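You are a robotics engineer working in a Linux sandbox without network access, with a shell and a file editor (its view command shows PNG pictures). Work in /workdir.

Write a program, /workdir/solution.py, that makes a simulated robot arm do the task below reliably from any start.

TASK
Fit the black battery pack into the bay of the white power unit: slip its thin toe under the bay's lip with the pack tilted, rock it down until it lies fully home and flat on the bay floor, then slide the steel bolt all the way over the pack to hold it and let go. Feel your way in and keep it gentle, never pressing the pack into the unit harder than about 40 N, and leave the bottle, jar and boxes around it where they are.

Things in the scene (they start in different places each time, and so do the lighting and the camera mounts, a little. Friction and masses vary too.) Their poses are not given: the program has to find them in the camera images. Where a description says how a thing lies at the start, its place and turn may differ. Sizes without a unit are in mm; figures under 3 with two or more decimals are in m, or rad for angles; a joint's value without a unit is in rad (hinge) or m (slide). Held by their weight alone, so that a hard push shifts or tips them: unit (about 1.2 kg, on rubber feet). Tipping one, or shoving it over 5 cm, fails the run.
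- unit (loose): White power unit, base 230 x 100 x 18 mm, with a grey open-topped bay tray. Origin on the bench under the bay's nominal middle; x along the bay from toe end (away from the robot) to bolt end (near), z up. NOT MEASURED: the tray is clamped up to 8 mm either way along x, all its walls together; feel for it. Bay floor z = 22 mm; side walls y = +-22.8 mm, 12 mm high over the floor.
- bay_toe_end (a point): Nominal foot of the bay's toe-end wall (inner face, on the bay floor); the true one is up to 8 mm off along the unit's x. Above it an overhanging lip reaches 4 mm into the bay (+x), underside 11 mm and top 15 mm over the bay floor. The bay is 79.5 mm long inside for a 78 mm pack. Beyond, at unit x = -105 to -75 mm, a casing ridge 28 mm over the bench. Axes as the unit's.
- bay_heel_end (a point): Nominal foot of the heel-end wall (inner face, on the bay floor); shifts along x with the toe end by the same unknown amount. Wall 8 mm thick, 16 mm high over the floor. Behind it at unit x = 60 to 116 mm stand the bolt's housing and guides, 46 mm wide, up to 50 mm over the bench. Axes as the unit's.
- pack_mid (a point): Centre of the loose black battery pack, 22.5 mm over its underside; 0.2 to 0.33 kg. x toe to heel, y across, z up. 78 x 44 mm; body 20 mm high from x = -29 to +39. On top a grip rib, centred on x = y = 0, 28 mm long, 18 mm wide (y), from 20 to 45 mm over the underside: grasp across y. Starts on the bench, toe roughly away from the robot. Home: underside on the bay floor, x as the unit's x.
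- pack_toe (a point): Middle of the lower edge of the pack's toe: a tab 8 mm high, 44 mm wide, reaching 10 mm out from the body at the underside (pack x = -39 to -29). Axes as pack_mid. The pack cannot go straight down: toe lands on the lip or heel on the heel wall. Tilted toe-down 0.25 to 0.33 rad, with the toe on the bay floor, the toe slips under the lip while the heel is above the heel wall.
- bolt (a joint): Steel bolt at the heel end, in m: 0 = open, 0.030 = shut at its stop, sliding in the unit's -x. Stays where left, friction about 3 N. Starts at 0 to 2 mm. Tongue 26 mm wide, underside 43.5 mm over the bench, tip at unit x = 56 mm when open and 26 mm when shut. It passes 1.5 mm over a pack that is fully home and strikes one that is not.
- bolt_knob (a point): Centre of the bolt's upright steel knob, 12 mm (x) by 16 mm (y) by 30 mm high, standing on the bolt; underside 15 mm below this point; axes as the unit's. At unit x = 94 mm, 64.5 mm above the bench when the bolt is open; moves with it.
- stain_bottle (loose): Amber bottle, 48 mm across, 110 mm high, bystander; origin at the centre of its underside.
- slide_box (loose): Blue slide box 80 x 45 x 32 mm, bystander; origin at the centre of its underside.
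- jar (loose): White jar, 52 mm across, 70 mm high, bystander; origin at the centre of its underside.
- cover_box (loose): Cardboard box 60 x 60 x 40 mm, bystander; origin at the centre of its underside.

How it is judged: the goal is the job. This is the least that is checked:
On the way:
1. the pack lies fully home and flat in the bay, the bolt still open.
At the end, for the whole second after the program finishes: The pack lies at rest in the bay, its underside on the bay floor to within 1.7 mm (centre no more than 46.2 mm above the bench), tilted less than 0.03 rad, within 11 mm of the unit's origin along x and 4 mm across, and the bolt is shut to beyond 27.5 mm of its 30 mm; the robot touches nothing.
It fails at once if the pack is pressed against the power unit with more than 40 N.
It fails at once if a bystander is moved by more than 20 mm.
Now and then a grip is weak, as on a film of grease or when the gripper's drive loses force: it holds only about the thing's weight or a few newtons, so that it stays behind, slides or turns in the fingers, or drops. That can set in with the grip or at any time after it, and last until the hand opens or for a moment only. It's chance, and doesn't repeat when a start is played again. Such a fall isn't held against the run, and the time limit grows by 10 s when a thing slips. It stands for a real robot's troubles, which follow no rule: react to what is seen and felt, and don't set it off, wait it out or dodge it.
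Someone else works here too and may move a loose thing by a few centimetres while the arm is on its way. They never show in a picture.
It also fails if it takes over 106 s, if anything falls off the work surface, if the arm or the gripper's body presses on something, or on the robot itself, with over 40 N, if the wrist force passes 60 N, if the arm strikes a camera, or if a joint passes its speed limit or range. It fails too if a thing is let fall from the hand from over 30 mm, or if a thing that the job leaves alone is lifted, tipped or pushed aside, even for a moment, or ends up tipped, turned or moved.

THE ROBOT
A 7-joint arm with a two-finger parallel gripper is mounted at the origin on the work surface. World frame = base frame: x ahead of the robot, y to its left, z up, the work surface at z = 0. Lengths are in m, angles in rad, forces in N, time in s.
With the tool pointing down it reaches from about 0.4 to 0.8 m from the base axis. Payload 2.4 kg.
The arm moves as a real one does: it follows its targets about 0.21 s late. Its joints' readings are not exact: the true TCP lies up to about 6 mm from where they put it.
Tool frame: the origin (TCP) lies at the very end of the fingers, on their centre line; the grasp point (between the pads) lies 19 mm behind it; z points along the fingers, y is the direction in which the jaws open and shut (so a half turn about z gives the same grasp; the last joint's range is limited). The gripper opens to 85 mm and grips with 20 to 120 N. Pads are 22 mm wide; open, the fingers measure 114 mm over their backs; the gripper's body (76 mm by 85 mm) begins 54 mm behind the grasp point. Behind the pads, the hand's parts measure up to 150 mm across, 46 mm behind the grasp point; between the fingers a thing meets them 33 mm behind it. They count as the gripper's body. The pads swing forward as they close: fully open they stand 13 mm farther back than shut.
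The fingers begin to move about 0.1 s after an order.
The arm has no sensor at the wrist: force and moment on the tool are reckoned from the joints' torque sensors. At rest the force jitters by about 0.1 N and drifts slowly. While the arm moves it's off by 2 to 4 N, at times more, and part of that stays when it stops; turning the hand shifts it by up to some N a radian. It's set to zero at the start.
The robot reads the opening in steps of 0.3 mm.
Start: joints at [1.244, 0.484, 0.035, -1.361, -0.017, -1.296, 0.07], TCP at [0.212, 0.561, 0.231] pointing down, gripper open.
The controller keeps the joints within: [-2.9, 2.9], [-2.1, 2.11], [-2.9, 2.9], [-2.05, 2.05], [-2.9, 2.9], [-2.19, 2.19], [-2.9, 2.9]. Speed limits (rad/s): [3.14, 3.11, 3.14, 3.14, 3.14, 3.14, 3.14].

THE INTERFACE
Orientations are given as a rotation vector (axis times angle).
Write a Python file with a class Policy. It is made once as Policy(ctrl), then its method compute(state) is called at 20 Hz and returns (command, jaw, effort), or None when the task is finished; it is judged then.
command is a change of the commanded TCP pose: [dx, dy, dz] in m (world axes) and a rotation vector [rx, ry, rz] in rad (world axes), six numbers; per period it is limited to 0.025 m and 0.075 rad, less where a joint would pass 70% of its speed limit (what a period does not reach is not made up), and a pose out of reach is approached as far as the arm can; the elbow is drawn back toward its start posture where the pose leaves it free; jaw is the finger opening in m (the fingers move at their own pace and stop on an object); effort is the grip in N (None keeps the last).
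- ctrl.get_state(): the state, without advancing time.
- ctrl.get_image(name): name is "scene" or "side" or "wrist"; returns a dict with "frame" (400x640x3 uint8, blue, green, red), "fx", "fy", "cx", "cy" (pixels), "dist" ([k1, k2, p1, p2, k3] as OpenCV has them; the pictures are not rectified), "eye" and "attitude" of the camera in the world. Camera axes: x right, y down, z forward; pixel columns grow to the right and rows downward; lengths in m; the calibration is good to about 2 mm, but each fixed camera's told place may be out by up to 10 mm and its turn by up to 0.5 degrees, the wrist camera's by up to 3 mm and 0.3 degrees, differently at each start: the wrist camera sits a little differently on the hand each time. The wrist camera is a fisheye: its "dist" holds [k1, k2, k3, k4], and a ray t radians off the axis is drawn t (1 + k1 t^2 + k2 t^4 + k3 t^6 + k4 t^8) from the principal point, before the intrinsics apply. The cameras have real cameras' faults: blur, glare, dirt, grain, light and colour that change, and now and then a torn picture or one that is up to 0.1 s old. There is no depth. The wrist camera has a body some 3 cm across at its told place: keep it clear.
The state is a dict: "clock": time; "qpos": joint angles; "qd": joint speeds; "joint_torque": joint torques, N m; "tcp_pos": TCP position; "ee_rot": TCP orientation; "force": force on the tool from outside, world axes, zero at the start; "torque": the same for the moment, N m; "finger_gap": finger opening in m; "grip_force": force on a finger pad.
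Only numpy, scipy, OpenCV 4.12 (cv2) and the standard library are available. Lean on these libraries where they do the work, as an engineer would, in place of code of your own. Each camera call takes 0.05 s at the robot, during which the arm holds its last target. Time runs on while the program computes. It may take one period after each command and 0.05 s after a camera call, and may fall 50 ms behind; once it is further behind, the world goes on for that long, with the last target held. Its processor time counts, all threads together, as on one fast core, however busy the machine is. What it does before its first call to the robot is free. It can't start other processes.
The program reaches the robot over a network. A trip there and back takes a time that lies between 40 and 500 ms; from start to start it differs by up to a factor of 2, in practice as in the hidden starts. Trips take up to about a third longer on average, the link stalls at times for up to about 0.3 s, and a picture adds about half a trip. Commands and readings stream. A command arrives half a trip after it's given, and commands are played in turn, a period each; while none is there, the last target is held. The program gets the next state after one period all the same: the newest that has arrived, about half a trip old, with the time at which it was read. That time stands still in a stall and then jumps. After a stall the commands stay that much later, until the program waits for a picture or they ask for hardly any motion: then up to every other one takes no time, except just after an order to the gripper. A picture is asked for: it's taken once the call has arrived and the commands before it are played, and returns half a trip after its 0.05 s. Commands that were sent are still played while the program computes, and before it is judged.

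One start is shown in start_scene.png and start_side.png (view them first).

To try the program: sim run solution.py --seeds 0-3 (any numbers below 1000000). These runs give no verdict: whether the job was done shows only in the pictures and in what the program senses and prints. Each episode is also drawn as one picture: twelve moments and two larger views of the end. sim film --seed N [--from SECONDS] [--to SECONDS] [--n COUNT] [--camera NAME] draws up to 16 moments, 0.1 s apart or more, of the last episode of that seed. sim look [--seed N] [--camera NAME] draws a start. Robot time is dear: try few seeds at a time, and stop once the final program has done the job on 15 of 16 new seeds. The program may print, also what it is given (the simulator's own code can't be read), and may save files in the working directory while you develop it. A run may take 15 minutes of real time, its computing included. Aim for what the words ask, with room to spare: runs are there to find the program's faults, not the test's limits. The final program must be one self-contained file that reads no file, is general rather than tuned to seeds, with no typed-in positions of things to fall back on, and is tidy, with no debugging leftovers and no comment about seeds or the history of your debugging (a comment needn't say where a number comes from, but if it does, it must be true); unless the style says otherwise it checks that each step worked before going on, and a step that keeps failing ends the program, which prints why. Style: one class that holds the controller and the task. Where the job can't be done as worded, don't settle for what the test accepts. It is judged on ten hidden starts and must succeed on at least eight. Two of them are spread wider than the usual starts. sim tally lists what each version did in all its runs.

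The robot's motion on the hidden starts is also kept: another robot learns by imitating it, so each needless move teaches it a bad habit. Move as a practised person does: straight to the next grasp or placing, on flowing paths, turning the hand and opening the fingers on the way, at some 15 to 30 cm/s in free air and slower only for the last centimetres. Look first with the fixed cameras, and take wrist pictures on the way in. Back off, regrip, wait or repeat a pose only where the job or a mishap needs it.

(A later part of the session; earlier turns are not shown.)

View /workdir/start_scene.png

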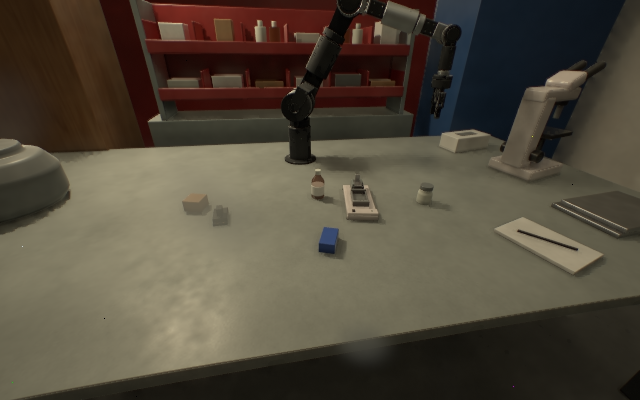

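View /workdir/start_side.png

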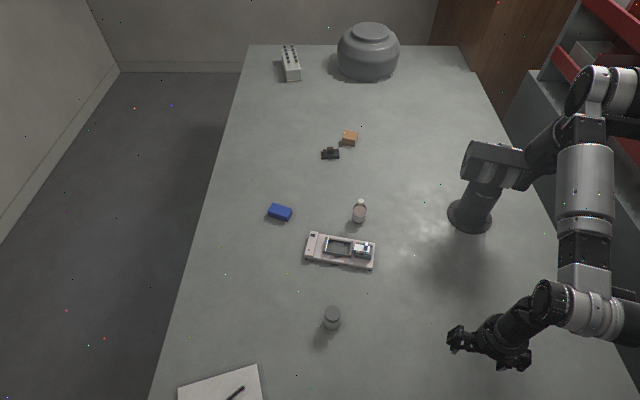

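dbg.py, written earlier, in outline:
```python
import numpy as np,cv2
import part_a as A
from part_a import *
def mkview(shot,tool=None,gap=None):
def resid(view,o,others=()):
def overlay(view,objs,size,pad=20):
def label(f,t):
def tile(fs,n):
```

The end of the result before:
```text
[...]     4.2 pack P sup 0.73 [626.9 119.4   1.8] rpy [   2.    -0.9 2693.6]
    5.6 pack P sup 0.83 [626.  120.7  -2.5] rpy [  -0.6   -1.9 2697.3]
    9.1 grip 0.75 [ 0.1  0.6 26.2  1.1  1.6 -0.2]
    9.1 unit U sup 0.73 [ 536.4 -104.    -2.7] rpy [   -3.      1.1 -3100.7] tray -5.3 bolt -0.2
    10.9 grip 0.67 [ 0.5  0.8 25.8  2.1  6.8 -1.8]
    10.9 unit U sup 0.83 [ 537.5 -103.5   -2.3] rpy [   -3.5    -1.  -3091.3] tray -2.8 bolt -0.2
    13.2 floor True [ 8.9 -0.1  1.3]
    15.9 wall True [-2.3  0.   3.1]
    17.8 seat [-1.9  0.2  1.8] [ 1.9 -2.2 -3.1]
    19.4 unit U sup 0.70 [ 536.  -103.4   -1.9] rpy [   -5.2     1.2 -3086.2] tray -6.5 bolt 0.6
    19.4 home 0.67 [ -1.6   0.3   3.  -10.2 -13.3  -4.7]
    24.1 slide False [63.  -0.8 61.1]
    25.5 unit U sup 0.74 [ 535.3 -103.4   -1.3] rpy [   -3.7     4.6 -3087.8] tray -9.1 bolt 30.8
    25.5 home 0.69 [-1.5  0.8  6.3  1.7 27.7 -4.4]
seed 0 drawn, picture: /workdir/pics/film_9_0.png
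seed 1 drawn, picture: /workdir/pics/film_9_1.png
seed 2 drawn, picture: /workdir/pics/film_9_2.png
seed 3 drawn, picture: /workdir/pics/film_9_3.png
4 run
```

View /workdir/pics/film_9_3.png

```bash
cd /workdir; cat > rep.py <<'E'
from dbg import *;import pickle,sys
np.set_printoptions(precision=1,suppress=True,linewidth=200,legacy='1.25')
def load(f):
    out=[];h=open(f,'rb')
    while True:
        try: out.append(pickle.load(h))
        except Exception: return out
def de(s):
    o=thing(PACK if s[0]=='P' else UNIT,s[1],s[2],s[3]);o.support=s[4];return o
def shots(L):
    out=[]
    for r in L:
        if r[0]=='shot': out.append(SimpleNamespace(tag=r[1],cam=r[2],shot=r[3],tool=r[4],state=r[5],objs={}))
        elif r[0]=='fit' and out:
            for s in r[2]: out[-1].objs[s[0]]=de(s)
        elif r[0]=='grip': out[-1].objs['P']=de(r[1])
    return out
def view(s): return mkview(s.shot,s.tool,s.state['finger_gap'])
def trace(L,tags,step=2):
    g=None;U=None;f0=None
    for r in [r for r in L if r[0]=='tick'][::step]:
        _,tag,st,cmd,jaw,grip,un=r
        if grip is not None:g=grip
        if tag in tags:
            if U is None:U,tray=level(un[0]),un[1];f0=st['force']
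            def f(T):
                if g is None: return T[:3,3]*1000
                P=np.linalg.inv(U)@T@g
                return np.r_[(apply(P,[-.039,0,0])-[-.03975+tray,0,.022])*1000,np.arcsin(P[2,0])*100]
            print(tag,'%.2f'%st['clock'],f(cmd),f(pose(st['tcp_pos'],st['ee_rot'])),(st['force']-f0)@U[:3,:3],'%.1f %.0f'%(st['finger_gap']*1000,st['grip_force']))
if __name__=='__main__':
    if sys.argv[1]=='t': trace(load(sys.argv[2]),sys.argv[3].split(','),int(sys.argv[4]) if len(sys.argv)>4 else 2)
    else:
        fs=[]
        for f in sys.argv[2:]:
            for s in shots(load(f)):
                if s.cam=='wrist' and s.objs and (sys.argv[1]=='a' or 'U' in s.objs) and s.tag: fs.append(label(overlay(view(s),list(s.objs.values()),(480,480)),'%s %.1f'%(s.tag,s.state['clock'])))
        cv2.imwrite('m.png',tile(fs,4))
E
python3 rep.py u data/r_2199*; python3 rep.py t data/r_219953596_12207.pkl floor,wall,rock,seat,release,knob,slide,leave 3
```

View /workdir/m.png

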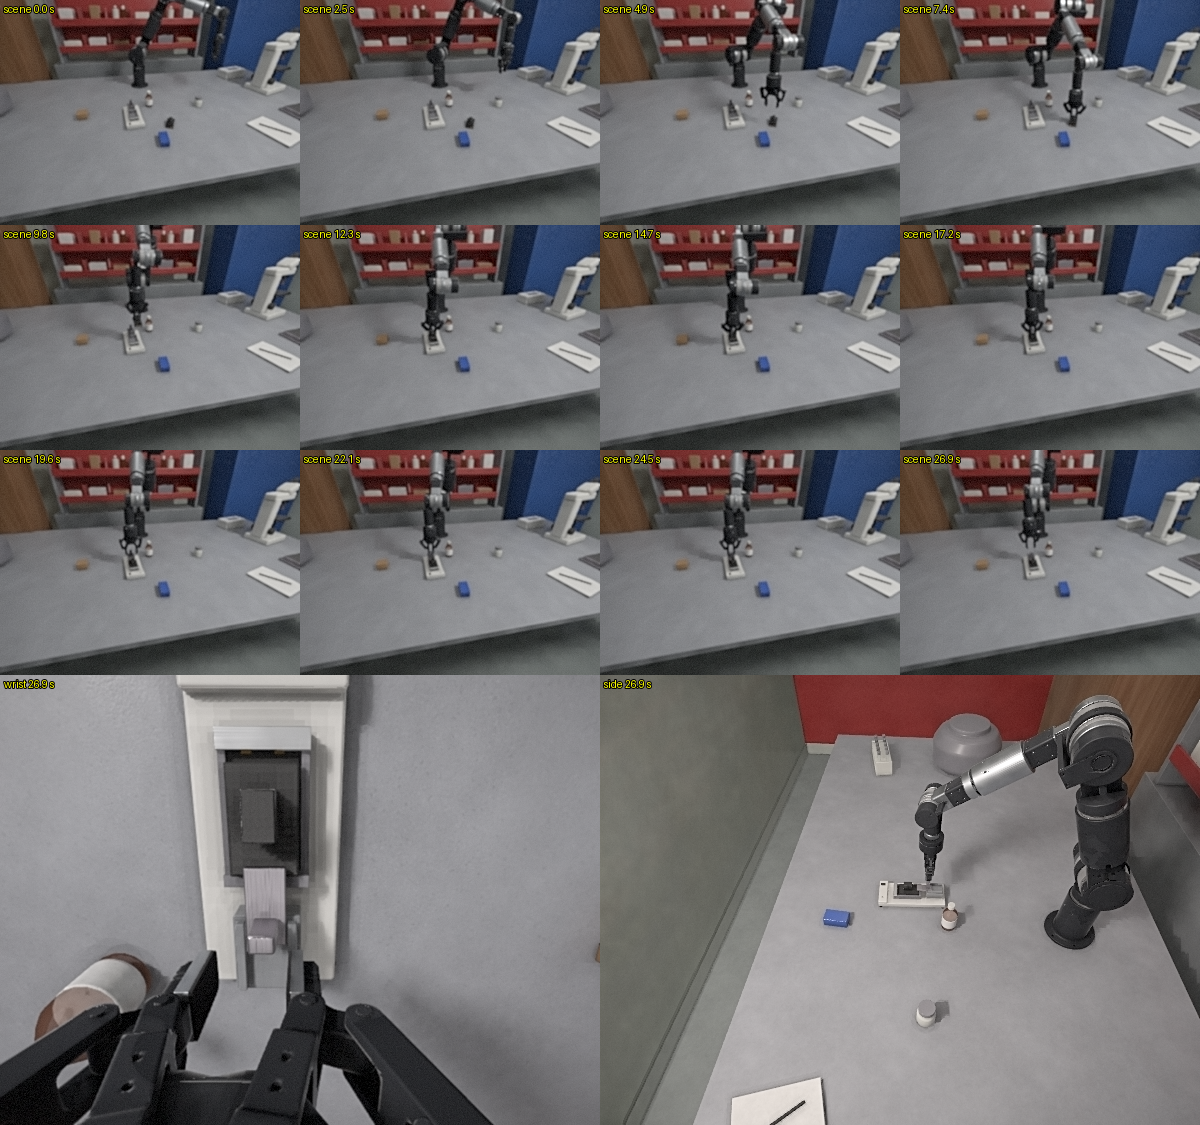

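```text
floor 10.99 [ 7.6  0.6 20.6 30.6] [ 6.8  0.7 23.2 30.3] [0. 0. 0.] 15.9 98
floor 11.15 [ 8.7  0.2 17.5 30.9] [ 6.9  0.8 22.9 30.3] [-0.1  0.3 -0. ] 15.9 98
floor 11.32 [ 9. -0. 15. 31.] [ 6.9  0.8 22.6 30.4] [ 0.   0.3 -0.6] 15.9 98
floor 11.43 [ 9.  -0.  12.9 31. ] [ 7.   0.8 22.2 30.5] [ 0.4  0.  -0.6] 15.9 98
floor 11.60 [ 9.  -0.  10.8 31. ] [ 7.6  0.9 19.8 30.6] [ 0.7 -0.1 -0.1] 15.9 98
floor 11.77 [ 9.  -0.   8.7 31. ] [ 8.7  0.7 16.6 30.8] [ 0.7  0.5 -0.1] 15.9 98
floor 11.93 [ 9.  -0.   6.6 31. ] [ 8.8  0.4 14.2 30.9] [-0.1 -0.4 -0.4] 15.9 98
floor 12.06 [ 9.  -0.   4.5 31. ] [ 8.9  0.2 12.3 30.9] [ 0.4  0.2 -0.1] 15.9 98
floor 12.21 [ 9.  -0.   2.9 31. ] [ 8.9  0.  10.2 30.9] [ 0.3 -0.2 -0.1] 15.9 98
floor 12.36 [ 9.  -0.   1.9 31. ] [ 8.8 -0.2  8.1 30.9] [0.3 0.4 0. ] 15.9 98
floor 12.52 [ 9. -0.  1. 31.] [ 8.8 -0.3  5.9 30.9] [ 0.6  0.3 -0.2] 15.9 98
floor 12.67 [ 9.  -0.   0.1 31. ] [ 8.8 -0.3  4.2 30.9] [ 0.2  1.2 -0.4] 15.9 98
floor 12.82 [ 9.  -0.  -0.8 31. ] [ 8.8 -0.3  3.  30.9] [0.9 0.8 0.4] 15.9 98
floor 12.97 [ 9.  -0.  -1.7 31. ] [ 8.8 -0.2  1.9 30.9] [ 0.3  0.5 -0.5] 15.9 98
floor 13.12 [ 9.  -0.  -2.6 31. ] [ 8.9 -0.2  1.3 30.9] [ 1.1 -0.3  3.9] 15.9 98
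wall 13.24 [ 8.7 -0.  -1.2 31. ] [ 8.9 -0.1  1.1 30.9] [ 2.2 -0.9  8.7] 15.9 99
wall 13.40 [ 8.3 -0.   1.  31. ] [ 9.  -0.1  0.9 31. ] [ 2.9 -1.7 14. ] 15.9 100
wall 13.57 [ 8.  -0.   2.5 31. ] [ 9.1 -0.1  0.8 31. ] [ 3.5 -2.3 17.4] 15.9 100
wall 13.72 [ 7.4  0.   2.5 31. ] [ 9.1 -0.1  0.8 31. ] [ 3.4 -2.1 17.3] 15.9 100
wall 13.87 [ 6.   0.   2.5 31. ] [ 9.1 -0.1  1.  31.1] [ 1.5 -1.1 12.2] 15.9 100
wall 14.03 [ 4.6 -0.   2.5 31. ] [ 9.  -0.2  1.2 31.1] [ 1.2 -0.6  6.3] 15.9 99
wall 14.18 [ 3.7  0.   2.5 31. ] [ 8.2 -0.2  1.7 31. ] [ 0.8 -0.3 -0.4] 15.9 98
wall 14.32 [ 3.  -0.   2.5 31. ] [ 6.2 -0.2  3.  30.8] [ 0.4  0.  -0.5] 15.9 98
wall 14.47 [ 2.2 -0.   2.5 31. ] [ 4.9 -0.2  3.1 30.8] [ 0.3  0.4 -0.4] 15.9 98
wall 14.62 [ 1.5 -0.   2.5 31. ] [ 3.9 -0.2  3.1 30.9] [ 1.2  0.1 -0.7] 15.9 98
wall 14.77 [ 0.7 -0.   2.5 31. ] [ 3.1 -0.1  3.1 30.9] [ 1.7 -0.3 -0.9] 15.9 98
wall 14.92 [-0.  -0.   2.5 31. ] [ 2.3 -0.1  3.2 30.9] [ 1.4  0.1 -0.7] 15.9 98
wall 14.93 [-0.5 -0.   2.5 31. ] [ 2.2 -0.1  3.2 30.9] [ 1.3 -0.  -0.6] 15.9 98
wall 15.22 [-0.6 -0.   2.5 31. ] [ 0.8 -0.   3.2 30.9] [ 1.   0.4 -0. ] 15.9 98
wall 15.38 [-0.6 -0.   2.5 31. ] [ 0.4 -0.   3.2 30.9] [1.  0.3 0. ] 15.9 98
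wall 15.51 [-0.6 -0.   2.5 31. ] [ 0.3 -0.   3.2 31. ] [ 1.6  0.4 -0.2] 15.9 98
wall 15.65 [-0.6 -0.   2.5 31. ] [ 0.2 -0.   3.1 31.1] [2.6 0.2 0.6] 15.9 98
wall 15.82 [-0.6 -0.   2.5 31. ] [ 0.2  0.   3.1 31.1] [3.3 0.4 1. ] 15.9 98
rock 15.97 [-0.5 -0.   2.5 30.2] [ 0.1  0.   3.1 31.1] [4.1 0.3 1.2] 15.9 98
rock 16.12 [-0.2  0.   2.3 27.1] [ 0.1  0.   3.1 31.1] [4.7 0.4 1.2] 15.9 98
rock 16.27 [-0.2  0.   2.1 22.6] [-0.   0.   3.1 31. ] [6.8 0.  2.3] 15.9 98
rock 16.42 [-0.5 -0.   2.  17.6] [-0.9 -0.1  2.1 29.7] [6.3 1.6 2.2] 15.9 98
rock 16.57 [-0.5  0.   2.  12.9] [-1.1 -0.3  1.8 26.4] [ 4.6 -0.   0.6] 15.9 98
rock 16.73 [-0.5  0.   1.8  8.5] [-1.5 -0.2  1.7 22. ] [3.7 0.2 0.6] 15.9 98
rock 16.82 [-0.7 -0.   1.4  4.2] [-1.7 -0.2  1.7 18.8] [ 3.3 -0.6 -0.4] 15.9 98
rock 17.02 [-0.8 -0.   1.1  0.9] [-2.2  0.1  1.8 12.9] [ 1.4 -0.7  0.3] 15.9 98
rock 17.18 [-0.8 -0.   1.  -0. ] [-2.6  0.1  1.8  8.2] [ 0.5 -1.   0.4] 15.9 98
seat 17.27 [-0.8 -0.   1.  -0. ] [-2.8  0.1  1.7  5.4] [0.7 0.2 0.9] 15.9 98
seat 17.47 [-0.8 -0.   1.  -0. ] [-2.8  0.1  1.8  1.3] [ 0.1 -0.1  0.6] 15.9 98
seat 17.62 [-0.8 -0.   1.  -0. ] [-2.   0.3  1.8  0.2] [-0.6  0.1  0.9] 15.9 98
seat 17.77 [-0.8 -0.   1.  -0. ] [-1.9  0.2  1.8 -0.1] [-1.6  0.1  0.8] 15.9 98
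release 17.91 [-0.8 -0.   1.  -0. ] [-1.9  0.   1.8 -0.2] [-2.6  0.2  0.7] 15.9 98
release 18.04 [-0.8 -0.   1.  -0. ] [-1.9  0.   1.9 -0.3] [-3.4  0.6  0.5] 15.9 98
release 18.22 [-0.6 -0.   1.6 -0. ] [-0.9 -0.1  1.7 -0.1] [-1.1  0.9  3.6] 29.1 0
release 18.37 [ 0.9 -0.   6.5 -0.2] [-0.7  0.   1.7 -0.1] [-1.4  0.9  3.7] 49.6 0
release 18.50 [ 6.6 -0.1 15.1 -0.5] [-0.7 -0.   1.7 -0.1] [-1.4  1.2  3.4] 50.1 0
release 18.68 [20.7 -0.1 21.4 -0.7] [-0.3 -0.1  3.2 -0.1] [-0.7 -0.1  2.6] 50.1 0
release 18.80 [38.3 -0.1 23.6 -0.7] [ 0.8 -0.   7.3 -0.3] [-1.1 -0.2  2.4] 50.1 0
release 18.97 [47.1 -0.1 24.4 -0.7] [ 7.2 -0.1 14.9 -0.6] [-0.2  0.1  3. ] 50.1 0
knob 19.43 [51.1 -0.1 23.8 -0.7] [44.3 -0.  25.  -0.8] [0.6 0.7 3.5] 50.1 0
knob 19.62 [63.6 -0.  20.9 -0.7] [47.  -0.1 25.  -0.8] [-0.2  0.9  2.6] 50.1 0
knob 19.77 [83.1  0.  16.3 -0.7] [48.2 -0.1 24.8 -0.8] [-0.9  0.6  3. ] 38.0 0
knob 19.92 [95.1  0.1 13.5 -0.7] [53.6 -0.1 23.6 -0.8] [-0.6 -0.7  3.6] 33.9 0
knob 20.02 [97.9  0.1 12.9 -0.7] [62.3 -0.1 21.6 -0.8] [ 0.7 -0.1  3.9] 33.9 0
knob 20.20 [97.9  0.1 12.9 -0.7] [81.4  0.1 17.5 -0.7] [0.8 0.9 3.3] 33.9 0
knob 20.35 [97.9  0.1 12.9 -0.7] [92.2  0.2 15.1 -0.7] [ 1.4 -0.8  2.8] 33.9 0
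knob 20.51 [97.9  0.1 12.9 -0.7] [96.   0.1 14.1 -0.8] [-0.1 -0.3  2.2] 28.1 0
slide 20.64 [97.6  0.1 12.9 -0.7] [96.7  0.4 14.1 -0.9] [-0.4 -1.1  9. ] 13.4 98
slide 20.80 [94.9  0.1 12.9 -0.7] [96.6  0.3 14.2 -1. ] [-1.   0.5  7.8] 13.4 98
slide 20.94 [90.4  0.  12.9 -0.7] [96.6  0.3 14.2 -1. ] [-2.3  0.9  6.9] 13.4 98
slide 21.11 [85.9  0.  12.9 -0.7] [96.7  0.3 14.1 -1. ] [-1.2  1.3 10.4] 13.4 98
slide 21.24 [81.4  0.  12.9 -0.7] [96.4  0.3 13.9 -0.6] [ 3.8  0.6 15.4] 13.4 99
slide 21.41 [76.9 -0.  12.9 -0.7] [92.5  0.4 13.9 -0.6] [ 2.5 -1.  14.8] 13.4 99
slide 21.55 [72.8 -0.  12.9 -0.7] [88.8  0.4 13.9 -0.5] [ 3.5 -2.9 15. ] 13.4 99
slide 21.71 [70.5 -0.1 12.9 -0.7] [84.1  0.4 13.9 -0.5] [ 2.9 -2.3 15.2] 13.4 99
slide 21.86 [69.3 -0.1 12.9 -0.7] [79.6  0.4 13.9 -0.6] [ 2.7 -2.8 15.4] 13.4 99
slide 21.99 [68.1 -0.1 12.9 -0.7] [76.1  0.4 13.9 -0.6] [ 3.3 -2.1 13.9] 13.4 99
slide 22.15 [66.9 -0.1 12.9 -0.7] [73.3  0.4 13.9 -0.6] [ 3.2 -1.4 14.2] 13.4 99
slide 22.29 [65.7 -0.1 12.9 -0.7] [71.9  0.4 13.9 -0.6] [ 2.8 -2.  14.5] 13.4 99
slide 22.45 [64.8 -0.1 12.9 -0.7] [70.5  0.3 13.9 -0.6] [ 3.6 -2.3 14.6] 13.4 99
slide 22.61 [64.5 -0.1 12.9 -0.7] [69.2  0.4 13.9 -0.6] [ 3.5 -1.4 14.4] 13.4 99
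slide 22.76 [64.5 -0.1 12.9 -0.7] [68.   0.3 13.9 -0.6] [ 3.  -1.7 14.6] 13.4 99
slide 22.91 [64.5 -0.1 12.9 -0.7] [67.6  0.3 13.9 -0.5] [ 4.8 -1.9 16. ] 13.4 99
slide 23.04 [64.5 -0.1 12.9 -0.7] [67.6  0.3 13.8 -0.4] [ 5.2 -1.8 16.7] 13.4 99
slide 23.20 [64.5 -0.1 12.9 -0.7] [67.6  0.3 13.8 -0.4] [ 5.7 -1.3 17. ] 13.4 99
slide 23.36 [64.5 -0.1 12.9 -0.7] [67.6  0.3 13.8 -0.3] [ 5.8 -0.8 17.3] 13.4 99
slide 23.51 [64.5 -0.1 12.9 -0.7] [67.6  0.3 13.8 -0.3] [ 6.1 -0.3 17.4] 13.4 99
slide 23.67 [64.5 -0.1 12.9 -0.7] [67.6  0.3 13.8 -0.3] [ 6.3  0.1 17.5] 13.4 99
slide 23.77 [64.5 -0.1 12.9 -0.7] [67.6  0.2 13.8 -0.3] [ 6.5  0.3 17.8] 13.4 99
slide 23.96 [64.5 -0.1 12.9 -0.7] [67.6  0.2 13.8 -0.3] [ 6.8  0.8 18. ] 13.4 99
slide 24.11 [64.5 -0.1 12.9 -0.7] [67.6  0.3 13.8 -0.3] [ 6.5  0.3 17.7] 13.4 99
leave 24.27 [64.5 -0.1 12.9 -0.7] [67.6  0.3 13.8 -0.3] [ 6.7  0.2 17.8] 13.4 99
leave 24.38 [64.5 -0.1 12.9 -0.7] [67.6  0.2 13.8 -0.3] [ 6.7  0.  17.9] 13.4 99
leave 24.57 [64.5 -0.1 14.  -0.7] [66.8  0.  13.  -0.5] [-0.1 -0.2  3.2] 31.9 0
leave 24.68 [64.5 -0.1 23.6 -0.7] [65.9  0.  13.1 -0.6] [-0.2 -0.2  3.2] 33.9 0
leave 24.82 [64.5 -0.1 42.1 -0.7] [65.1  0.1 13.4 -0.7] [0.1 0.1 2.7] 33.9 0
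leave 24.98 [64.5 -0.1 55.8 -0.7] [65.  -0.2 14.7 -0.6] [ 0.2 -0.4  2.3] 33.9 0
leave 25.16 [64.5 -0.1 59.8 -0.7] [64.5 -1.1 26.2 -0.6] [0.4 0.3 2.6] 33.9 0
```

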